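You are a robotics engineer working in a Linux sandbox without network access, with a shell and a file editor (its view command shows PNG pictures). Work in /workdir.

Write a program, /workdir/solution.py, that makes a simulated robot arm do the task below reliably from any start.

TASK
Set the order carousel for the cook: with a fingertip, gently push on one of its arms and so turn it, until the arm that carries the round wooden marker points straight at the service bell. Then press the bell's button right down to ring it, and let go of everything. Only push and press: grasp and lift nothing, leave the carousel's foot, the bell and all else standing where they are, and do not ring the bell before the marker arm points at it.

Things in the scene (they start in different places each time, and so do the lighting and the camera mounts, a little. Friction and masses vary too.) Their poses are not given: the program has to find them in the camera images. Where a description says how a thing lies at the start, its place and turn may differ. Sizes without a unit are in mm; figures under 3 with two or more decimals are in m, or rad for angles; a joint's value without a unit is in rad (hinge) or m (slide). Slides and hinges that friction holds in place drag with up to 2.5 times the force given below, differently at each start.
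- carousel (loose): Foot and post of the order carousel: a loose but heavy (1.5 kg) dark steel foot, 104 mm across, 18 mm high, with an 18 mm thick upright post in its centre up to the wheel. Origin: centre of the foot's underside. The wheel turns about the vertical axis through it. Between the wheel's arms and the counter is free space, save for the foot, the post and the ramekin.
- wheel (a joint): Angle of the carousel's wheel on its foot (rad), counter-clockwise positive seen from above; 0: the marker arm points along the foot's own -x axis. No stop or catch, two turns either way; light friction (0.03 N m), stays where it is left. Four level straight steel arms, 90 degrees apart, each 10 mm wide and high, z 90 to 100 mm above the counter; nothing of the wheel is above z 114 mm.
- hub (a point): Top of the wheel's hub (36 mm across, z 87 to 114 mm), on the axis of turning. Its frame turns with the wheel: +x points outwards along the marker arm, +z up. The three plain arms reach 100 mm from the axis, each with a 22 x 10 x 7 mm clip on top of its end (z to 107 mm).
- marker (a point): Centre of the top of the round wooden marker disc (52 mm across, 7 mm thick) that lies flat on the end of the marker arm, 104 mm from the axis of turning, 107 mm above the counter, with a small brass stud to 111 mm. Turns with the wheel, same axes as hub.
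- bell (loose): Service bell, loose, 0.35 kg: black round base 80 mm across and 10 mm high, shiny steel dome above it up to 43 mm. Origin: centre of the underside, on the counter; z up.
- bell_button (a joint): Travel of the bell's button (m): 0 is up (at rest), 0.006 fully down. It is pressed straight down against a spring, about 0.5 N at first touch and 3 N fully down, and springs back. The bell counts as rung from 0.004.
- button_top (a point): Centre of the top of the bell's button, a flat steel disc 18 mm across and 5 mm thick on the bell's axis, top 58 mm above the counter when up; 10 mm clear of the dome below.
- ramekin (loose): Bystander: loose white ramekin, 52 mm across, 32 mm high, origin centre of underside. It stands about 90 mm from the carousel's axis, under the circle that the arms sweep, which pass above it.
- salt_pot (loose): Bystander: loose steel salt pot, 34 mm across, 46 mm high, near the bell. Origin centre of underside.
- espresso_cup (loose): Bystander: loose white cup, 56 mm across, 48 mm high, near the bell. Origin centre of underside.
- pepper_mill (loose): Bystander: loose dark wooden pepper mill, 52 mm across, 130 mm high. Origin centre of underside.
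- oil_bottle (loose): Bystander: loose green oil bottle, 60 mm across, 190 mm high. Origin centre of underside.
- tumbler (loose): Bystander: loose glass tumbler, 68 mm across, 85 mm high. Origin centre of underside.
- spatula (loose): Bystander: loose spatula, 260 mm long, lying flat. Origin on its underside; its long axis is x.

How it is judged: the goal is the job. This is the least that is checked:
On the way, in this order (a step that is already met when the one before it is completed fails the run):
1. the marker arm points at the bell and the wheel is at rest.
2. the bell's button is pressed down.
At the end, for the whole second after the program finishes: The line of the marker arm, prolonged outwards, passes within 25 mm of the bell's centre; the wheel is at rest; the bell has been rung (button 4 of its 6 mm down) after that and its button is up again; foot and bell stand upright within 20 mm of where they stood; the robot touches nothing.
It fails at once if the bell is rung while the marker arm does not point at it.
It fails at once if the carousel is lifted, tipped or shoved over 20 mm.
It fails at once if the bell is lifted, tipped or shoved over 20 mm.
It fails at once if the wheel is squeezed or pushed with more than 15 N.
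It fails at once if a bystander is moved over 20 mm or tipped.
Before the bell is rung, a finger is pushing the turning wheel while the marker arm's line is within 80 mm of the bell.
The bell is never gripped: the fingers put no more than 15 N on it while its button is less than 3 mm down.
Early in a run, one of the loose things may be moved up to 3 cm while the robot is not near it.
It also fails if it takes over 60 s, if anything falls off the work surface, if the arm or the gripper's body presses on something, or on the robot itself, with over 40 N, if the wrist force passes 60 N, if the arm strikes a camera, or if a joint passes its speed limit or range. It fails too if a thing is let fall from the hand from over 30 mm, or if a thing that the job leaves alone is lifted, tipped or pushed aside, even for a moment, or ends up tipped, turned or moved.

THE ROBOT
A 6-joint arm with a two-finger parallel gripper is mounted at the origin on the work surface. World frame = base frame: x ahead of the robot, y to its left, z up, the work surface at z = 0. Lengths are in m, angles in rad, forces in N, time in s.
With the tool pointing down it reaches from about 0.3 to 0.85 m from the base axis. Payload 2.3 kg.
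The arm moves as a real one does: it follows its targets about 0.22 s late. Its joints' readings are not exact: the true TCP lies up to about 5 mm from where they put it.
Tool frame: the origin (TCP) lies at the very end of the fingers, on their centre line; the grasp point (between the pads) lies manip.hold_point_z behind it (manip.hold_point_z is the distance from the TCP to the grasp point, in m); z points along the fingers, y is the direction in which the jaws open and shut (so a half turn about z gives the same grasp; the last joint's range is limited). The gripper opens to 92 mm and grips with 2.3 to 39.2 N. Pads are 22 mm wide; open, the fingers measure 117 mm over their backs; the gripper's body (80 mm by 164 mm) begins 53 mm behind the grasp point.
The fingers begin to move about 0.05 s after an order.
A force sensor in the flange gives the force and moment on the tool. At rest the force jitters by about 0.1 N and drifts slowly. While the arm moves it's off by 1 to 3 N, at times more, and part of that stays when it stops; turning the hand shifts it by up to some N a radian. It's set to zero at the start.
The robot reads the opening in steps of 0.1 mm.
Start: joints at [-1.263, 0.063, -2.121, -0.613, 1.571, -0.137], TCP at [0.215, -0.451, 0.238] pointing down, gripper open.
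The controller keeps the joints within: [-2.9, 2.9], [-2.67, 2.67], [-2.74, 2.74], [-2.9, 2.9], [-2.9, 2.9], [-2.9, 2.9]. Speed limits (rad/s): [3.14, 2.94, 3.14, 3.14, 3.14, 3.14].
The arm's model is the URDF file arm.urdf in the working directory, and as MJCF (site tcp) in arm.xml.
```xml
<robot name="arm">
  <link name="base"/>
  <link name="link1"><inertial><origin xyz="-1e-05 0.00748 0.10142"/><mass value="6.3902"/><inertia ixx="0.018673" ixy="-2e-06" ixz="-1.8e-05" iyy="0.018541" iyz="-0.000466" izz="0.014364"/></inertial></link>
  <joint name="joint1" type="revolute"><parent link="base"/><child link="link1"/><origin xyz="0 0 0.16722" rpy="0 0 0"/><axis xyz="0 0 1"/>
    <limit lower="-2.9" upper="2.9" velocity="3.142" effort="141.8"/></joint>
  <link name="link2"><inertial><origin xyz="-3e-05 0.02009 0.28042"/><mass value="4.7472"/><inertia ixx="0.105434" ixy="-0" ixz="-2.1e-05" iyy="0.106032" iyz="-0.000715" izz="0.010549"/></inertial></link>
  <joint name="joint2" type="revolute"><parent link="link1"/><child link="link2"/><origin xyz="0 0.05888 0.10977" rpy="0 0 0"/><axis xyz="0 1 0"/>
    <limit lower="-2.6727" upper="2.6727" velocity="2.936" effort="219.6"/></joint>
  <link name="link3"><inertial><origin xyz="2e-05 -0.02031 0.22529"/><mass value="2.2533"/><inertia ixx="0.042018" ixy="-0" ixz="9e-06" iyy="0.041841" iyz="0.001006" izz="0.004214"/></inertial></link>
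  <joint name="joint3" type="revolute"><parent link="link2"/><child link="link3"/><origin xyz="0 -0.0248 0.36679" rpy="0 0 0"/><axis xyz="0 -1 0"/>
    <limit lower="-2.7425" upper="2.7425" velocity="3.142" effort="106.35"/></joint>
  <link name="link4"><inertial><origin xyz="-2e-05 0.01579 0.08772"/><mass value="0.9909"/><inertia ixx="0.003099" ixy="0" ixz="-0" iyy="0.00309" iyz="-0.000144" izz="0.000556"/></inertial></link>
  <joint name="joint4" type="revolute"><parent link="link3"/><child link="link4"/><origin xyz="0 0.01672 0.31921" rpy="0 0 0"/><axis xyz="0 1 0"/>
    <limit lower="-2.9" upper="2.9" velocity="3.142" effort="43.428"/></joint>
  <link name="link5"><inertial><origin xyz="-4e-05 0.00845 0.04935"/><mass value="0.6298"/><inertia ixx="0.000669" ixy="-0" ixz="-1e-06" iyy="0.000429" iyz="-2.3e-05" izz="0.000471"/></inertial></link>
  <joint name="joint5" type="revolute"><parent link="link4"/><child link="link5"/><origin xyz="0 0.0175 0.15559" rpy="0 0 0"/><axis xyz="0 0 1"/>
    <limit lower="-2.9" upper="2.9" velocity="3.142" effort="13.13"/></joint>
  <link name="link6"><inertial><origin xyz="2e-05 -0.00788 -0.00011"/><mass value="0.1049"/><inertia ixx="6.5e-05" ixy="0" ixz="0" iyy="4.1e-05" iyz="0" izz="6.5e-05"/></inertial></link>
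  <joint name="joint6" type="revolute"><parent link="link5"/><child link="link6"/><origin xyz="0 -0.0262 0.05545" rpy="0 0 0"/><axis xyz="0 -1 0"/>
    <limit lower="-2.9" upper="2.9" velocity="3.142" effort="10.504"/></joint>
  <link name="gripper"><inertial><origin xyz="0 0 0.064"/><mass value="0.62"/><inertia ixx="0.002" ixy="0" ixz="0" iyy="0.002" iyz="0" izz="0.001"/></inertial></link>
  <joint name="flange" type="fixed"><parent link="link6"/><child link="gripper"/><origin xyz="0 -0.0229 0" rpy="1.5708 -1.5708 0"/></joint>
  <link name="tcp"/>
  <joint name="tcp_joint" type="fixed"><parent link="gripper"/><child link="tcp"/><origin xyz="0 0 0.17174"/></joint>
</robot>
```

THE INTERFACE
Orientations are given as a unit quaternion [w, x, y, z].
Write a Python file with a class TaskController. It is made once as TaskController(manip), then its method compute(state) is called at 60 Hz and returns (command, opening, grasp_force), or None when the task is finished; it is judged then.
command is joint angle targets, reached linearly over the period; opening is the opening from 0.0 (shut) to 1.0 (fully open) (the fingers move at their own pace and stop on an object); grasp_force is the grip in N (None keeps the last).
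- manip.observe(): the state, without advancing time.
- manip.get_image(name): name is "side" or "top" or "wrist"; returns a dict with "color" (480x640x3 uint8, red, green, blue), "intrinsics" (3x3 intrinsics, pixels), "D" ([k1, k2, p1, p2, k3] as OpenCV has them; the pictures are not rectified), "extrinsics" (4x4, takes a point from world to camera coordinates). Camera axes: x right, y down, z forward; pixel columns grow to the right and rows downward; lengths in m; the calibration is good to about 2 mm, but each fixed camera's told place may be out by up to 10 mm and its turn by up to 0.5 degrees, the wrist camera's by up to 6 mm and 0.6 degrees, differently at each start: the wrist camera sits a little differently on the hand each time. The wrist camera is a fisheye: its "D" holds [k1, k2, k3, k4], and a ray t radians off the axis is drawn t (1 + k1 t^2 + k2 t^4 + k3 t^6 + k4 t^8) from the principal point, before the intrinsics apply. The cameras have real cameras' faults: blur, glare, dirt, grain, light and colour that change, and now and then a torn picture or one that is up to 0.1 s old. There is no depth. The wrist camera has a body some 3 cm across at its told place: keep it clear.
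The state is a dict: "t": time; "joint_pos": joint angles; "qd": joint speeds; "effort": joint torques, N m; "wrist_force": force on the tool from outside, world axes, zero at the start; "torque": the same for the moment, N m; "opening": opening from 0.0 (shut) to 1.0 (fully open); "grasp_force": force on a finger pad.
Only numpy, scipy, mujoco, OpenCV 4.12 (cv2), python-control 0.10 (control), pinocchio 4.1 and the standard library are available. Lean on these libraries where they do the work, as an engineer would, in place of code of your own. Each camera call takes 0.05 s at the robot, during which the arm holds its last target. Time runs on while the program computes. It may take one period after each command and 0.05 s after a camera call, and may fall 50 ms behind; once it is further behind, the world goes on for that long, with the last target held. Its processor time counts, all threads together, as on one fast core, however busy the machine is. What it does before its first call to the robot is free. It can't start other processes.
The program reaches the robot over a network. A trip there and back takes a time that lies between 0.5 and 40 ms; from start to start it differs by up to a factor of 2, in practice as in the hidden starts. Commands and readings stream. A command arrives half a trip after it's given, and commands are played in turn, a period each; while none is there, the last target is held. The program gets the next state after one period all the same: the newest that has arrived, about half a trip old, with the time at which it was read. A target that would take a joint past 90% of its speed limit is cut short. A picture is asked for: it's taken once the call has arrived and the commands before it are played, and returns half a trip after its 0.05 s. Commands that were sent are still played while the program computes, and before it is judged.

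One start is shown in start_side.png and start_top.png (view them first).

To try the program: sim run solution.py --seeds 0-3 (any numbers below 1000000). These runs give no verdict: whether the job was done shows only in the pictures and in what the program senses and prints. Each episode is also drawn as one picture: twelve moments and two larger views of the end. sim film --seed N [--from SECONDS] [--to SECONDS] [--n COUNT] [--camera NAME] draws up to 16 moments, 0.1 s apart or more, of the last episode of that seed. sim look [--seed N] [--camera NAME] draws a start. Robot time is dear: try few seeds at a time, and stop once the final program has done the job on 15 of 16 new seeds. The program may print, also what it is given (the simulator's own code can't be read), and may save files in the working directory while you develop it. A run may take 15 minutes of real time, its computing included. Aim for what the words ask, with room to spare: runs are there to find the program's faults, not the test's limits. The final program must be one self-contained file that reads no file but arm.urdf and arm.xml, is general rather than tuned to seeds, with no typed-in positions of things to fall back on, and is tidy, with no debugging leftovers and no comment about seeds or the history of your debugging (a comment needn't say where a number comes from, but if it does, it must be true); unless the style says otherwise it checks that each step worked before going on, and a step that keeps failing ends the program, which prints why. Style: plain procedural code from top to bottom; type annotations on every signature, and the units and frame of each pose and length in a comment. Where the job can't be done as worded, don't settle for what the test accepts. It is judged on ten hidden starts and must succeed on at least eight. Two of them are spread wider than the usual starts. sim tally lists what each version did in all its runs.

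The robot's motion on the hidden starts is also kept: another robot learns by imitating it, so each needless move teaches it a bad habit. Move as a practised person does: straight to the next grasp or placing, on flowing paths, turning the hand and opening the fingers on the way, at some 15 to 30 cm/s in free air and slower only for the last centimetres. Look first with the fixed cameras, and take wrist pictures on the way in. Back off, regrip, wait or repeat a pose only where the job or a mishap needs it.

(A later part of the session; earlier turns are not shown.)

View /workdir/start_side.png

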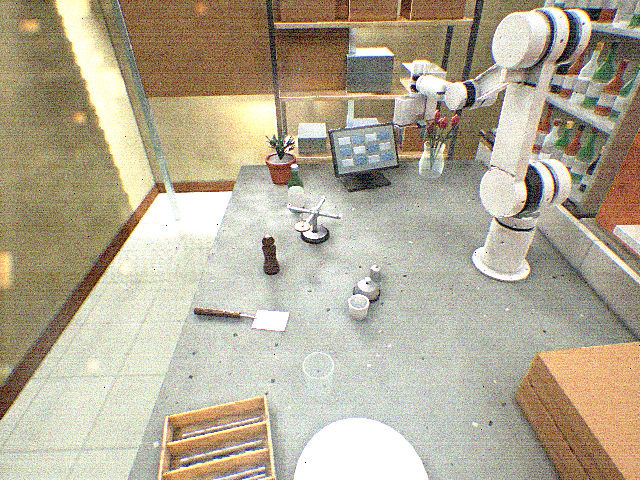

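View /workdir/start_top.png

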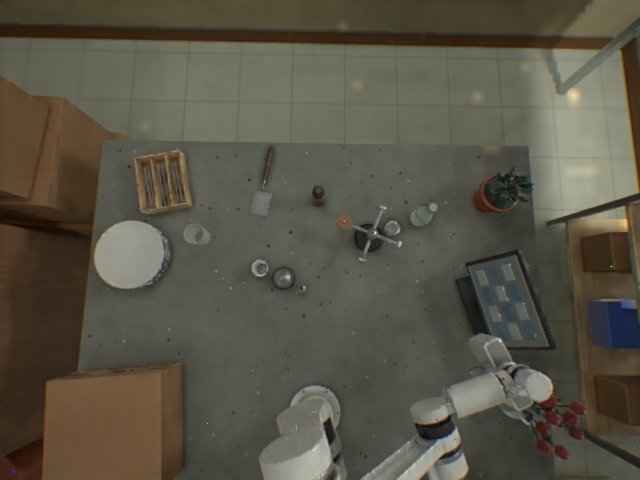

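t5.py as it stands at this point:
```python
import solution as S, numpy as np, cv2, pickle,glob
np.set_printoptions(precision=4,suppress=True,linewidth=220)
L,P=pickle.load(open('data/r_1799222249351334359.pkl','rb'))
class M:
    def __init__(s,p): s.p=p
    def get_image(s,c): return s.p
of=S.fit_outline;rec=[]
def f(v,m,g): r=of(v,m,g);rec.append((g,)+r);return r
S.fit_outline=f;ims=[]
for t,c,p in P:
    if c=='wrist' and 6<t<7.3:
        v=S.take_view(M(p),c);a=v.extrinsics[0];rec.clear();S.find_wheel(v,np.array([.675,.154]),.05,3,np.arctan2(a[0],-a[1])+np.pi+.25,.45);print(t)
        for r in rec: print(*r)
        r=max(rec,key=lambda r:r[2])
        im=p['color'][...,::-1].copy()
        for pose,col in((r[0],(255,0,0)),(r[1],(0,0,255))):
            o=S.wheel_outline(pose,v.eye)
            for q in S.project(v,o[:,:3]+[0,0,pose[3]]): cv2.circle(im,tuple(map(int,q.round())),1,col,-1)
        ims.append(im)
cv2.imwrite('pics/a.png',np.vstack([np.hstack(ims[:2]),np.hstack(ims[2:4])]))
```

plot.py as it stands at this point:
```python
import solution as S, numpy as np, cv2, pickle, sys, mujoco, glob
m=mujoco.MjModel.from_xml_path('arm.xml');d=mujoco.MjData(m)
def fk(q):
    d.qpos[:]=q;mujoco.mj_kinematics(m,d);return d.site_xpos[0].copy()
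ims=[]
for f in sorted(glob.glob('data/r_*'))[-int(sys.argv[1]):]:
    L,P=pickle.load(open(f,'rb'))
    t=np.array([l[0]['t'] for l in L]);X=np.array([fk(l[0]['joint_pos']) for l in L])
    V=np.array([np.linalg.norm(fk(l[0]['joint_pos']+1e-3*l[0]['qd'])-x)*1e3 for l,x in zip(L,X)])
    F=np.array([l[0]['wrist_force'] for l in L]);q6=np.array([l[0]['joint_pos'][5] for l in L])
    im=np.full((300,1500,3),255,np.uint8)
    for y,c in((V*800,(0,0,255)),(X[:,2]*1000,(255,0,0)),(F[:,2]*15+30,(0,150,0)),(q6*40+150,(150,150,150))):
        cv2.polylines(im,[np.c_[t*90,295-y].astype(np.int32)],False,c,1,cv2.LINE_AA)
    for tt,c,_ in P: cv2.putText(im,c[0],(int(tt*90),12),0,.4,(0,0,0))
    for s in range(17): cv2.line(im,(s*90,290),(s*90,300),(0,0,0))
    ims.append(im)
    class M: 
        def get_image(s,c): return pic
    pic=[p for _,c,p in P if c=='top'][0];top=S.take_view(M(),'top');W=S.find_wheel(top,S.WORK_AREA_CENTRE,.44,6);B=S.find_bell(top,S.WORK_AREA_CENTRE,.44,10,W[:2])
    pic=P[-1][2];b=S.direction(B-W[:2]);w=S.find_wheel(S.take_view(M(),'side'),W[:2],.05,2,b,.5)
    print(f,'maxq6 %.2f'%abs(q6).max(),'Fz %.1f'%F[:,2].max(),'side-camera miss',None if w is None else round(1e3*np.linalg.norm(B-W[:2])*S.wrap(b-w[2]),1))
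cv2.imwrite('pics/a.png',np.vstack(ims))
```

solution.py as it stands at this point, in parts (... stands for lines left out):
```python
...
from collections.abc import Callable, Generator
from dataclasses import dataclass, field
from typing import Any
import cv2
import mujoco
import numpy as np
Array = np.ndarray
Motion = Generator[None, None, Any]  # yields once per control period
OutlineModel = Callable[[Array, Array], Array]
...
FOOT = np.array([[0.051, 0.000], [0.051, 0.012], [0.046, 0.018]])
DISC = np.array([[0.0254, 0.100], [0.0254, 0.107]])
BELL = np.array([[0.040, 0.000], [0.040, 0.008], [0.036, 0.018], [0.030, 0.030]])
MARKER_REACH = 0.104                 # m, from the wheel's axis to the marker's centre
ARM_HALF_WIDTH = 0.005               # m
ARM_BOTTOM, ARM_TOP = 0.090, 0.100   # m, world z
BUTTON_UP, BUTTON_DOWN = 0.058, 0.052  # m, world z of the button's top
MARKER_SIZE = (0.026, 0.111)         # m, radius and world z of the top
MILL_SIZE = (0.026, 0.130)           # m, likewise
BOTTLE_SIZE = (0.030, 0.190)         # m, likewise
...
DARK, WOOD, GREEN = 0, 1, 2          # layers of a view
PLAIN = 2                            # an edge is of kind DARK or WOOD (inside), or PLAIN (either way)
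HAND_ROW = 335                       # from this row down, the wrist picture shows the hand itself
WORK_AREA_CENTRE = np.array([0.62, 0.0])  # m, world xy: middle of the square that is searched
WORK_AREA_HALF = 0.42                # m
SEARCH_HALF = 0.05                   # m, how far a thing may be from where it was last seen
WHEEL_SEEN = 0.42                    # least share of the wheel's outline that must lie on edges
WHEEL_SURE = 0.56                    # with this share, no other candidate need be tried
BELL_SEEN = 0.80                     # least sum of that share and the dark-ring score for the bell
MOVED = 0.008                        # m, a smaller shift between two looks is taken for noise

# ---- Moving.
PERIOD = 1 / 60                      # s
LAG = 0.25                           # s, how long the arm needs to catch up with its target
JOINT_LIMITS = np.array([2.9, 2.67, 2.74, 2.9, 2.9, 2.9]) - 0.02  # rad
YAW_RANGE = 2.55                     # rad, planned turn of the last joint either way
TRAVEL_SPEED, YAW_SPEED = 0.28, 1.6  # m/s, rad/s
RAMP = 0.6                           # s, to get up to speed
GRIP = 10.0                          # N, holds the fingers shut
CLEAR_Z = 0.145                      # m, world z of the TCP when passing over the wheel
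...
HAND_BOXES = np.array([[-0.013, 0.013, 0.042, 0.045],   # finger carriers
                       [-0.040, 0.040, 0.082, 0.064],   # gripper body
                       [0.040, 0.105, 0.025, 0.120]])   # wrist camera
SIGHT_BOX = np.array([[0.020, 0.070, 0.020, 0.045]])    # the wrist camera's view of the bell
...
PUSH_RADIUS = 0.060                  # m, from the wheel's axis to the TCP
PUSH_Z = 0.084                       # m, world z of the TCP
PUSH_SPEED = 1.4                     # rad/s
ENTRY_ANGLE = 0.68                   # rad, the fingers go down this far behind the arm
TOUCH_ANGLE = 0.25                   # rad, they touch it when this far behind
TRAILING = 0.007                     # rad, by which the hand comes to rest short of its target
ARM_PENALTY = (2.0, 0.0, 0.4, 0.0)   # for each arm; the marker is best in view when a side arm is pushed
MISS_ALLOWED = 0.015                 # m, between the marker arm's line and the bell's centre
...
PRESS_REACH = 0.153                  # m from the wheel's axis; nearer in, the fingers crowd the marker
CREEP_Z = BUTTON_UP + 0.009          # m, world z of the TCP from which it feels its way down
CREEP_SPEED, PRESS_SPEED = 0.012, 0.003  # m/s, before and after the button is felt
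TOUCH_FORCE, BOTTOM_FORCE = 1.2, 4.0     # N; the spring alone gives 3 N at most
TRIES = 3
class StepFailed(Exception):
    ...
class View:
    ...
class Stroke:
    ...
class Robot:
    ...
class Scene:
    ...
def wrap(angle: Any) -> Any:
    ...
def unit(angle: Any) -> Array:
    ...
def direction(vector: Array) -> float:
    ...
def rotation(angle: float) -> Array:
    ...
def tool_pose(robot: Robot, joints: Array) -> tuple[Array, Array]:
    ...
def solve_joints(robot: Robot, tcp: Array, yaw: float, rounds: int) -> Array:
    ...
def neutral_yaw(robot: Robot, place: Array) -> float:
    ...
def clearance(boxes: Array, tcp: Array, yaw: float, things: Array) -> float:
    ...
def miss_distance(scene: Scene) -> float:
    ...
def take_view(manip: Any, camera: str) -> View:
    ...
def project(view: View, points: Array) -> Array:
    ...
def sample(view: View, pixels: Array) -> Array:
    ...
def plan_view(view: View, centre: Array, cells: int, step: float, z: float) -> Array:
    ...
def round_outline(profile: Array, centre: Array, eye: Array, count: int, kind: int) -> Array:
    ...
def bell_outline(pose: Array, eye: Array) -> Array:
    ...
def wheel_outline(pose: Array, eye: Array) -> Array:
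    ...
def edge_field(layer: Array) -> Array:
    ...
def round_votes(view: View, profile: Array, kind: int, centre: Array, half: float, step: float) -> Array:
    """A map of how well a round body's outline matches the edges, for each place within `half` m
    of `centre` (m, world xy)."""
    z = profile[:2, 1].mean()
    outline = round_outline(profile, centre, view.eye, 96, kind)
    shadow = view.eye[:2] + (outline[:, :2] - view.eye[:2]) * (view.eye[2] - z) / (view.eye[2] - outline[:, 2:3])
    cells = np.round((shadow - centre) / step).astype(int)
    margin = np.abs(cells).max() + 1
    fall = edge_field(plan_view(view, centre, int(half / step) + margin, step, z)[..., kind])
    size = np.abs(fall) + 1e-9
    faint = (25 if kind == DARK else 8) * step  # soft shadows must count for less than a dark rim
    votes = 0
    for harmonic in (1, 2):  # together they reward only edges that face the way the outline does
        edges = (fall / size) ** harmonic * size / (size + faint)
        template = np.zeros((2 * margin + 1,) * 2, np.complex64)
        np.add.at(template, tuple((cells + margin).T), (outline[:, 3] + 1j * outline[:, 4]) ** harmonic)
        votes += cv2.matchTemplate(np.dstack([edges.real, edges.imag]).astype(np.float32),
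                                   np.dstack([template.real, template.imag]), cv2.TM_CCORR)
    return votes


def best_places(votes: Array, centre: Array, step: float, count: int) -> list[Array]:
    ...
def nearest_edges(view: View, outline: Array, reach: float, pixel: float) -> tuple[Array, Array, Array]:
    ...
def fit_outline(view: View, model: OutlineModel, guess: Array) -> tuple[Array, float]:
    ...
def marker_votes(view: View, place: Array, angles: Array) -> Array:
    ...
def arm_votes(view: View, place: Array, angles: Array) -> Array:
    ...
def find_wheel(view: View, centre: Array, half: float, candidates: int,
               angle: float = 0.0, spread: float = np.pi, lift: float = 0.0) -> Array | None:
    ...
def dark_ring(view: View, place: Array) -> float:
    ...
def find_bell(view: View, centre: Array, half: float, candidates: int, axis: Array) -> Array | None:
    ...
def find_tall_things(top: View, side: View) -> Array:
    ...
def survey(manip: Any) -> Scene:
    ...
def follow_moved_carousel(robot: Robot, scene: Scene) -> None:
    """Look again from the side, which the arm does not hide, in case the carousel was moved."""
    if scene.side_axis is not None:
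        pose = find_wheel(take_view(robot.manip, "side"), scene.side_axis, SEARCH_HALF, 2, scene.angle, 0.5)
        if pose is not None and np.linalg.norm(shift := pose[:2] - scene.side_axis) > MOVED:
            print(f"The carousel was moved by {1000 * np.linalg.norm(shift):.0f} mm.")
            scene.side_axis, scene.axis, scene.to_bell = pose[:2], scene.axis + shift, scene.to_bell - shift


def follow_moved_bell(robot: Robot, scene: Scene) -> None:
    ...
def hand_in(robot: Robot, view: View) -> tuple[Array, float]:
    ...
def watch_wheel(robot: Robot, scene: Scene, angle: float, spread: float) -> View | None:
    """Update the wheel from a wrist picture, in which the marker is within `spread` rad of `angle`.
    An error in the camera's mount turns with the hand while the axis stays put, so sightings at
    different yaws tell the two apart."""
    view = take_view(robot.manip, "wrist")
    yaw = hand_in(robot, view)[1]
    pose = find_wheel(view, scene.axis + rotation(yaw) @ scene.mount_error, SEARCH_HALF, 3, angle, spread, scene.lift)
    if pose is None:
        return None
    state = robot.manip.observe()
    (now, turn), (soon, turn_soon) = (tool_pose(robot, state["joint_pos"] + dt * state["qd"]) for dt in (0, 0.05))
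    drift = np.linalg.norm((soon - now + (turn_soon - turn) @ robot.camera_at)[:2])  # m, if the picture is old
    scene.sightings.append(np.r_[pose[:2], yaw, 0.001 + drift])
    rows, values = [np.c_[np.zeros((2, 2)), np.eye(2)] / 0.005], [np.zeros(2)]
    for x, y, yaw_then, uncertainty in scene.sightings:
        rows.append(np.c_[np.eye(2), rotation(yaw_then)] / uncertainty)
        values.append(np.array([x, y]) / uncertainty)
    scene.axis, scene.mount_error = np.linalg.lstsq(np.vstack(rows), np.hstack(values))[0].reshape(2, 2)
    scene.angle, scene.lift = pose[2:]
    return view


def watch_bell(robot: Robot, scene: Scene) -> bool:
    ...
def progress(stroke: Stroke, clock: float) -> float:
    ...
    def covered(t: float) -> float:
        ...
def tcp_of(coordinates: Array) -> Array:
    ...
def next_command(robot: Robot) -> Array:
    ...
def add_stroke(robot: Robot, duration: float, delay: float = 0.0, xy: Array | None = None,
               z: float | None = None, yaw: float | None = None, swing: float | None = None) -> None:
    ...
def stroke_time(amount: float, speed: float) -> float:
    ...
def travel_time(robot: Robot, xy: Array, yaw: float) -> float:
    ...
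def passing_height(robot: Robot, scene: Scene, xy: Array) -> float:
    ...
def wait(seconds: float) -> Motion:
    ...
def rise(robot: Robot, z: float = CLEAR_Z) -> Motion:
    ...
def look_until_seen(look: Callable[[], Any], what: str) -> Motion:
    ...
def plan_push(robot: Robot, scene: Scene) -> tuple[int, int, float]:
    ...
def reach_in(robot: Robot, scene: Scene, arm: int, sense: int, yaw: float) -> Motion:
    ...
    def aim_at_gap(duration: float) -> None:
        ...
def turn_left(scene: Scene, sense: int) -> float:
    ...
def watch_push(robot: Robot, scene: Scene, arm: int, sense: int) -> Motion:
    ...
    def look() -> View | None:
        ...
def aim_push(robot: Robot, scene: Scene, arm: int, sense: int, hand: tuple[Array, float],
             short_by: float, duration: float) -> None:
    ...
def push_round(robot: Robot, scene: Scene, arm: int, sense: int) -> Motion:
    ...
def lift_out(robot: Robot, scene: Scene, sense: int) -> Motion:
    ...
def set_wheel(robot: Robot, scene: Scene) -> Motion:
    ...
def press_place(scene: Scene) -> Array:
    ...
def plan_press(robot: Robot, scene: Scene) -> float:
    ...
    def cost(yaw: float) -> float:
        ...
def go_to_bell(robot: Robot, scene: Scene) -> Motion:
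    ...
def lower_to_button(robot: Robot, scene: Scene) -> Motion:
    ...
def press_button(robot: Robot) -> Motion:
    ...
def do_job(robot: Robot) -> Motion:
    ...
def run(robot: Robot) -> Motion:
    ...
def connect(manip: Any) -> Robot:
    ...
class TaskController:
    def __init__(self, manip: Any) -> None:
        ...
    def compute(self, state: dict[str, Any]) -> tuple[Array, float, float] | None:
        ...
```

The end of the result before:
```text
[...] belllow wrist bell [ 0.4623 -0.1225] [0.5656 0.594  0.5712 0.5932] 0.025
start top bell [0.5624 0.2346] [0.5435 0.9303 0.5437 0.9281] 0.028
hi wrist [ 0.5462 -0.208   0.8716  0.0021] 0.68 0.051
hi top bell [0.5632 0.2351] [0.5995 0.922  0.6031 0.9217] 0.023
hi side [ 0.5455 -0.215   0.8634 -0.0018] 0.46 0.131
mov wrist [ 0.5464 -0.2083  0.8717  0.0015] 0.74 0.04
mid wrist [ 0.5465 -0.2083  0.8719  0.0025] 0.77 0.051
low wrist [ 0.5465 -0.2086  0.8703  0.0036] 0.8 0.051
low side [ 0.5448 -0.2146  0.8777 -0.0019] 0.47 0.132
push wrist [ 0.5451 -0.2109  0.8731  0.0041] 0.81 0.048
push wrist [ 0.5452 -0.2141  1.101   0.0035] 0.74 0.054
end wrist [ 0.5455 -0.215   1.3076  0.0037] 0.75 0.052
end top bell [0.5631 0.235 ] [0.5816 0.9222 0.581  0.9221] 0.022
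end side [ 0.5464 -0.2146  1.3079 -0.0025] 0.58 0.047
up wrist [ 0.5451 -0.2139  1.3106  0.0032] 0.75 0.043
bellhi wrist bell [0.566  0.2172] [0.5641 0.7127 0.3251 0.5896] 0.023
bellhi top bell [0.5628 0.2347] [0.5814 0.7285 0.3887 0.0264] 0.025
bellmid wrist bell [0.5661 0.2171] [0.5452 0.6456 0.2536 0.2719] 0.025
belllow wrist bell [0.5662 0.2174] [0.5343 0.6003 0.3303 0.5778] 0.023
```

```bash
cd /workdir; cat > t6.py <<'E'
import solution as S, numpy as np, cv2, pickle,glob
np.set_printoptions(precision=2,suppress=True,linewidth=220)
L,P=pickle.load(open('data/r_1799222249351334359.pkl','rb'))
class M:
    def __init__(s,p): s.p=p
    def get_image(s,c): return s.p
ims=[]
for t,c,p in P:
    if c=='wrist' and 6<t<7.3:
        v=S.take_view(M(p),c);a=v.extrinsics[0];y=np.arctan2(a[0],-a[1])+np.pi
        pl=np.array([.6675,.1475]);an=y+np.arange(-.2,.7,.025)
        print(y,S.arm_votes(v,pl,an),S.marker_votes(v,pl,an),sep='\n')
        r=[]
        for z in .01,.1:
            im=cv2.normalize(np.nan_to_num(-S.plan_view(v,pl,200,.0005,z)[...,0],nan=5),None,0,255,32).astype(np.uint8);cv2.circle(im,(200,200),102 if z<.05 else 36,0,1);r.append(im)
        ims.append(np.vstack(r))
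cv2.imwrite('pics/a.png',np.hstack(ims))
E
python t6.py
```

View /workdir/pics/a.png

```text
3.1247500540484823
[0.15 0.17 0.2  0.24 0.28 0.3  0.32 0.35 0.35 0.33 0.35 0.45 0.59 0.62 0.53 0.42 0.36 0.37 0.37 0.33 0.28 0.25 0.22 0.19 0.18 0.16 0.13 0.11 0.1  0.09 0.08 0.07 0.07 0.07 0.07 0.06]
[-0.   -0.    1.86  3.51  5.54 -0.   -0.    0.    0.    0.    0.    0.   -0.   -0.   -0.   -0.   -0.   -0.    0.12  0.19  0.24  0.24  0.24  1.09  0.2   0.16  0.31  0.31  0.31  0.43  0.43  0.43  0.72  1.26  1.83  3.49]
3.3098175096267615
[0.15 0.14 0.15 0.19 0.22 0.25 0.27 0.29 0.32 0.34 0.31 0.32 0.41 0.55 0.59 0.51 0.39 0.3  0.3  0.3  0.28 0.24 0.21 0.18 0.16 0.15 0.12 0.1  0.08 0.08 0.08 0.08 0.08 0.07 0.06 0.05]
[ 0.66  0.21  0.    0.    0.    0.    0.51  0.51  0.41  0.    0.    0.    1.51  1.13  0.28  0.    0.    0.1   0.54  0.54  1.13  1.13  1.24  1.24  1.24  1.24  0.49  0.45 -0.23  0.39  0.55  0.55  0.63  1.35  1.35  4.37]
3.470540207822053
[0.17 0.16 0.17 0.19 0.21 0.24 0.28 0.3  0.32 0.32 0.31 0.29 0.34 0.48 0.58 0.54 0.41 0.32 0.29 0.31 0.31 0.26 0.24 0.22 0.19 0.15 0.11 0.09 0.06 0.06 0.05 0.05 0.04 0.05 0.04 0.04]
[ 0.22  0.    0.    0.    0.    0.    0.3   0.3   0.    0.    0.    0.    0.    0.6   0.17 -0.   -0.    0.    0.    0.    0.   -0.    0.53  0.53  0.53  0.53  0.53  0.8   1.18  1.18  2.53  2.93  2.93  2.93  3.07  3.07]
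3.611158230798949
[0.2  0.19 0.2  0.2  0.23 0.26 0.29 0.3  0.3  0.29 0.27 0.27 0.32 0.45 0.55 0.53 0.42 0.3  0.27 0.29 0.32 0.29 0.23 0.18 0.15 0.12 0.09 0.08 0.07 0.05 0.04 0.04 0.05 0.07 0.07 0.06]
[0.   0.   0.   0.   0.04 0.04 0.   0.62 0.   0.   0.63 0.   0.18 0.18 0.   0.   0.07 0.07 0.49 1.34 1.34 1.63 1.63 1.63 1.63 1.88 1.88 1.5  1.5  1.29 1.16 1.16 1.16 1.8  1.49 1.62]
```

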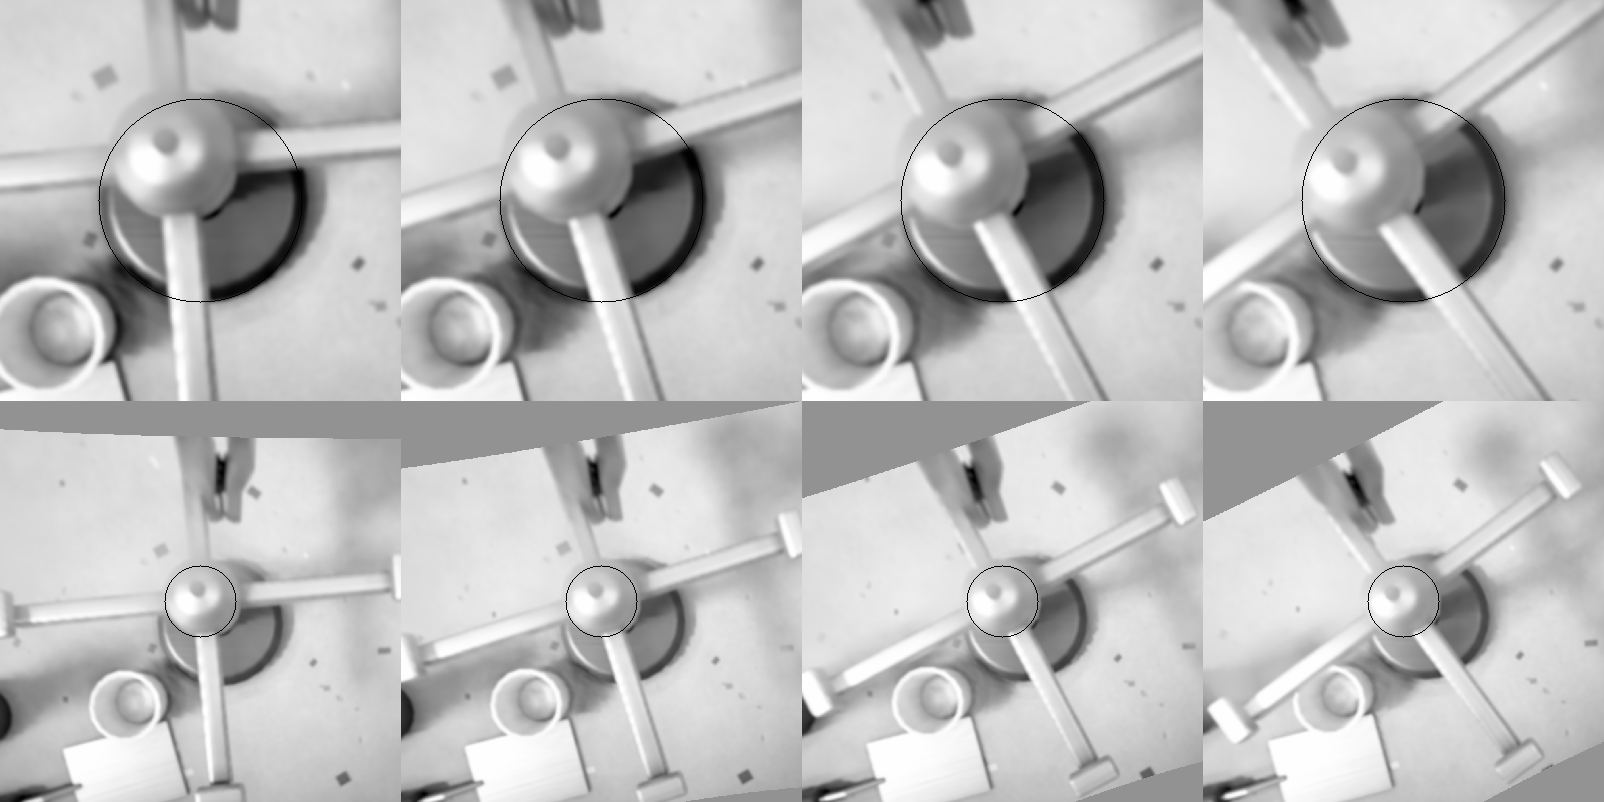

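```bash
cd /workdir; python - <<'E'
s=open('solution.py').read()
def R(a,b,n=1):
    global s
    assert s.count(a)==n,(a,s.count(a))
    s=s.replace(a,b)
R("cv2.TM_CCORR)\n    return votes\n","cv2.TM_CCORR)\n    return votes / (2 * len(outline))\n")
R('''"""A map of how well a round body's outline matches the edges, for each place within `half` m
    of `centre` (m, world xy)."""''','''"""A map of how well (1 at best) a round body's outline matches the edges, for each place
    within `half` m of `centre` (m, world xy)."""''')
R("SEARCH_HALF, 3, angle, spread","SEARCH_HALF, 4, angle, spread")
open('solution.py','w').write(s)
E
python t5.py; python t3.py | tr '|' '\n' | awk '{print $1,$2,$3,$4,$5}' | sort -k2 | head -24; python t1.py | cut -c1-110 | grep -v bell
```

```text
6.725
[0.665  0.158  3.2498 0.    ] [ 0.6634  0.1587  3.2133 -0.0034] 0.5066737032193258
[0.675  0.154  3.1998 0.    ] [ 0.6737  0.1486  3.2382 -0.0048] 0.45412297652517597
[0.667  0.148  3.2498 0.    ] [0.6667 0.1493 3.23   0.0041] 0.6470557096645059
6.8917
[0.663  0.156  3.4598 0.    ] [0.6628 0.1566 3.4615 0.0003] 0.4198741085311381
[0.675  0.154  3.4348 0.    ] [ 0.6736  0.1491  3.4499 -0.0056] 0.432100057983274
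[0.667  0.148  3.4598 0.    ] [0.6667 0.1481 3.4502 0.0042] 0.597541990783364
7.05
[0.663  0.154  3.6205 0.    ] [0.6618 0.1548 3.6318 0.0004] 0.48022501577722626
[0.675  0.154  3.6205 0.    ] [ 0.6724  0.1501  3.6263 -0.0083] 0.418712971210643
[0.667  0.146  3.6205 0.    ] [0.6671 0.1473 3.6341 0.004 ] 0.6481818932945306
7.2083
[0.667  0.146  3.7862 0.    ] [0.6672 0.1467 3.7831 0.004 ] 0.644036108632039
B6 q0.42 0.1mm 0.0d 45ms
W6 q0.49 0.2mm 0.0d 132ms
B6 q0.50 0.0mm 0.0d 49ms
W6 q0.55 0.0mm 0.0d 163ms
W6 q0.56 2.4mm 0.1d 101ms
W6 q0.58 1.6mm 0.0d 58ms
W6 q0.59 0.1mm 0.0d 134ms
W6 q0.59 0.1mm 0.0d 40ms
W6 q0.60 0.0mm 0.0d 49ms
W6 q0.60 0.1mm 0.1d 37ms
W6 q0.60 0.3mm 0.4d 106ms
W6 q0.61 0.1mm 0.0d 51ms
W6 q0.62 0.0mm 0.0d 47ms
W6 q0.63 0.0mm 0.0d 42ms
W6 q0.63 0.0mm 0.0d 55ms
B6 q0.63 0.1mm 0.0d 41ms
W6 q0.63 0.1mm 0.0d 47ms
W6 q0.63 0.1mm 0.1d 36ms
W6 q0.64 0.0mm 0.0d 38ms
W6 q0.64 0.0mm 0.0d 41ms
W6 q0.64 0.0mm 0.0d 42ms
B6 q0.64 0.0mm 0.0d 44ms
W6 q0.64 0.0mm 0.0d 48ms
W6 q0.64 0.1mm 0.0d 55ms
0 [0.64  0.016] w 0.64/0.26 b [0.605 0.894] [0.309 0.076] side 0.59 [-5.  2.] [0. 0. 0. 0. 0.] tall [0.166 0.3
1 [ 0.578 -0.2  ] w 0.68/0.00 b [0.626 0.938] [0.352 0.084] side 0.56 [-2.  0.] [0. 0. 0. 0. 0.] tall [0.207 0
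2 [0.545 0.213] w 0.72/0.00 b [0.814 0.899] [0.303 0.088] side 0.70 [3. 2.] [0. 0. 0. 0. 0.] tall [0.263 0.565
3 [0.626 0.208] w 0.75/0.00 b [0.567 0.785] [0.465 0.   ] side 0.62 [0. 2.] [0. 0. 0. 1. 3.] tall [0.333 0.548
4 [ 0.544 -0.207] w 0.68/0.00 b [0.555 0.937] [0.342 0.044] side 0.50 [ 1. -8.] [0. 0. 0. 0. 1.] tall [0.302 0
5 [0.604 0.032] w 0.73/0.00 b [0.563 0.946] [0.349 0.012] side 0.56 [1. 1.] [0. 0. 0. 0. 5.] tall [0.211 0.401
6 [ 0.577 -0.168] w 0.54/0.24 b [0.683 0.802] [0.299 0.113] side 0.52 [2. 0.] [0. 0. 0. 0. 0.] tall [0.192 0.2
7 [ 0.532 -0.234] w 0.73/0.00 b [0.704 0.828] [0.258 0.062] side 0.65 [2. 2.] [0. 0. 0. 0. 0.] tall [0.32  0.1
8 [0.586 0.098] w 0.77/0.00 b [0.516 0.945] [0.281 0.123] side 0.69 [-4. -5.] [0. 0. 0. 0. 0.] tall [0.197 0.4
9 [ 0.62  -0.152] w 0.67/0.00 b [0.42  0.815] [0.323 0.044] side 0.56 [-4.  9.] [0. 0. 1. 6. 3.] tall [0.16  0
10 [0.546 0.03 ] w 0.74/0.00 b [0.502 0.839] [0.311 0.076] side 0.52 [10. -2.] [0. 0. 0. 0. 0.] tall [0.222 0.
11 [0.642 0.217] w 0.73/0.32 b [0.804 0.957] [0.295 0.056] side 0.69 [-1.  6.] [0. 0. 0. 0. 0.] tall [0.247 0.
12 [ 0.625 -0.049] w 0.61/0.00 b [0.678 0.956] [0.34  0.088] side 0.43 [ 1. -5.] [2. 0. 0. 0. 0.] tall [0.158 
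13 [ 0.526 -0.194] w 0.70/0.00 b [0.719 0.964] [0.271 0.271] side 0.64 [-6. -6.] [0. 0. 0. 0. 0.] tall [0.285 
14 [0.503 0.185] w 0.77/0.00 b [0.619 0.973] [0.335 0.056] side 0.66 [-3. -1.] [0. 0. 0. 0. 0.] tall [0.412 0.
15 [ 0.597 -0.152] w 0.66/0.00 b [0.686 0.971] [0.381 0.044] side 0.52 [ 4. -6.] [0. 0. 0. 0. 0.] tall [0.196 
hi wrist [0.6193 0.2094 2.6697 0.002 ] 0.64 0.043
hi side [ 0.6263  0.2105  2.6825 -0.0042] 0.63 0.033
mov wrist [0.6194 0.2092 2.6691 0.0016] 0.67 0.034
mid wrist [0.6195 0.2088 2.6662 0.0024] 0.7 0.036
low wrist [0.6195 0.2094 2.6746 0.0021] 0.69 0.048
low side [ 0.6266  0.2101  2.6937 -0.005 ] 0.55 0.135
push wrist [0.6141 0.2114 3.0352 0.0021] 0.64 0.047
push wrist [0.6087 0.2065 2.822  0.0027] 0.67 0.064
end wrist [0.6087 0.2041 4.9168 0.0037] 0.68 0.063
end side [ 0.6266  0.2119  4.9403 -0.0024] 0.61 0.062
up wrist [0.6088 0.2052 4.9307 0.0033] 0.73 0.038
hi wrist [0.6337 0.0193 1.7143 0.0028] 0.48 0.103
hi side [ 0.635   0.0192  1.7085 -0.0034] 0.59 0.05
mov wrist [0.6333 0.0185 1.7109 0.0041] 0.56 0.106
mid wrist [0.6335 0.0185 1.7113 0.004 ] 0.59 0.058
low wrist [0.6329 0.0177 1.7097 0.0058] 0.65 0.063
low side None 0.41 0.147
push wrist [0.6337 0.013  2.3134 0.0039] 0.56 0.052
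push wrist [0.6393 0.0113 3.5386 0.0039] 0.57 0.038
end wrist [0.641  0.0125 3.872  0.0039] 0.62 0.047
end side [ 0.635   0.0186  3.8861 -0.0043] 0.63 0.049
up wrist [0.6396 0.0114 3.8694 0.0048] 0.5 0.112
hi wrist [ 0.5462 -0.208   0.8716  0.0021] 0.68 0.045
hi side [ 0.5455 -0.215   0.8634 -0.0018] 0.46 0.112
mov wrist [ 0.5464 -0.2083  0.8717  0.0015] 0.74 0.049
mid wrist [ 0.5465 -0.2083  0.8719  0.0025] 0.77 0.058
low wrist [ 0.5465 -0.2086  0.8703  0.0036] 0.8 0.06
low side [ 0.5448 -0.2146  0.8777 -0.0019] 0.47 0.132
push wrist [ 0.5451 -0.2109  0.8731  0.0041] 0.81 0.055
push wrist [ 0.5452 -0.2141  1.101   0.0035] 0.74 0.063
end wrist [ 0.5455 -0.215   1.3076  0.0037] 0.75 0.053
end side [ 0.5464 -0.2146  1.3079 -0.0025] 0.58 0.051
up wrist [ 0.5451 -0.2139  1.3106  0.0032] 0.75 0.064
```

```bash
cd /workdir; sed -i 's/WHEEL_SURE = 0.56/WHEEL_SURE = 0.58/; s/scene.side_axis, SEARCH_HALF, 2, scene.angle, 0.5)/scene.side_axis, SEARCH_HALF, 1, scene.angle, 0.45)/' solution.py; cat solution.py dbg_tail.py > dbg.py; sim run dbg.py --seeds 100,0; python plot.py 2
```

View /workdir/pics/a.png

```text
seed 100: ran (15.26 s)
  peaks (forces smoothed over 0.04 s; joint_speed as a share of its limit): {'wrist_N': 8.05, 'joint_speed': 0.54}
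  printed:
    plan (0, 1, np.float64(-2.250405107093518)) axis [672.2 140.2] dist 367 turn 169
    3.71 wheel q0.58 obs [675.3 154.3   2.1] ax [675.3 154.3] m [-0.  0.] err deg 169.27 miss 367.4 behind -0.736 r 38.4 z 188
    4.13 wheel q0.63 obs [675.  154.    2.3] ax [675.1 154.2] m [0. 0.] err deg 169.23 miss 367.4 behind 0.766 r 50.8 z 150
    6.67 wheel q0.70 obs [666.7 149.3   4.1] ax [672. 150.] m [-4.7 -0.4] err deg 73.54 miss 352.4 behind 0.224 r 57.4 z 84
    7.38 wheel q0.67 obs [668.9 144.5   3.8] ax [671.9 149.5] m [-5.1 -0.4] err deg 17.46 miss 110.2 behind 0.252 r 55.5 z 84
    8.34 wheel q0.73 obs [670.  144.    3.4] ax [671.7 149.2] m [-5.3 -0.2] err deg -0.66 miss 4.2 behind 0.259 r 55.1 z 84
    8.90 wheel q0.74 obs [669.9 144.    4.5] ax [671.7 149.2] m [-5.4 -0.1] err deg -0.85 miss 5.5 behind 0.359 r 56.5 z 91
    press yaw 1.24 from 1.24
    10.74 bell True q0.26 shift [ 1.9 -4.3] miss 2.9 z 142
    11.15 bell True q0.23 shift [0.  0.1] miss 2.9 z 127
    Rang the bell; the marker arm's line passes 3 mm from it.
    data/r_1799222610029319219.pkl
seed 0: ran (13.6 s, 0.12 s of it while the program computed)
  peaks (forces smoothed over 0.04 s; joint_speed as a share of its limit): {'wrist_N': 9.56, 'joint_speed': 0.49}
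  printed:
    plan (1, 1, np.float64(-0.5487637266683111)) axis [639.9  16.4] dist 216 turn 119
    3.12 wheel q0.54 obs [625.1  20.3  -1.5] ax [633.5  18.7] m [0. 0.] err deg 118.56 miss 216.3 behind 0.566 r 55.6 z 186
    3.52 wheel q0.55 obs [682.  -30.9   4.4] ax [633.1  18.3] m [-0.  0.] err deg 118.81 miss 216.3 behind 0.708 r 55.0 z 149
    5.39 wheel q0.60 obs [635.5  11.7   3.6] ax [637.4  16.4] m [-4.3 -0.9] err deg 72.00 miss 205.7 behind 0.236 r 61.0 z 84
    6.10 wheel q0.57 obs [640.   11.5   5.8] ax [637.9  16.3] m [-4.8 -1. ] err deg 17.47 miss 64.9 behind 0.262 r 59.5 z 84
    7.10 wheel q0.61 obs [641.3  12.5   3.9] ax [638.   16.3] m [-4.9 -1. ] err deg 0.26 miss 1.0 behind 0.255 r 59.6 z 84
    7.65 wheel q0.60 obs [641.2  12.5   5.4] ax [638.   16.3] m [-4.9 -1. ] err deg 0.08 miss 0.3 behind 0.358 r 58.8 z 91
    press yaw 2.06 from 2.06
    9.07 bell True q0.63 shift [ 3.2 -6.3] miss 7.2 z 143
    9.47 bell True q0.60 shift [0.5 0.1] miss 7.4 z 127
    Rang the bell; the marker arm's line passes 7 mm from it.
    data/r_1799222609035689990.pkl
seed 0 drawn, picture: /workdir/pics/film_33_0.png
seed 100 drawn, picture: /workdir/pics/film_33_100.png
2 run
data/r_1799222609035689990.pkl maxq6 2.45 Fz 9.3 side-camera miss -1.7
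data/r_1799222610029319219.pkl maxq6 2.44 Fz 8.2 side-camera miss -11.9
```

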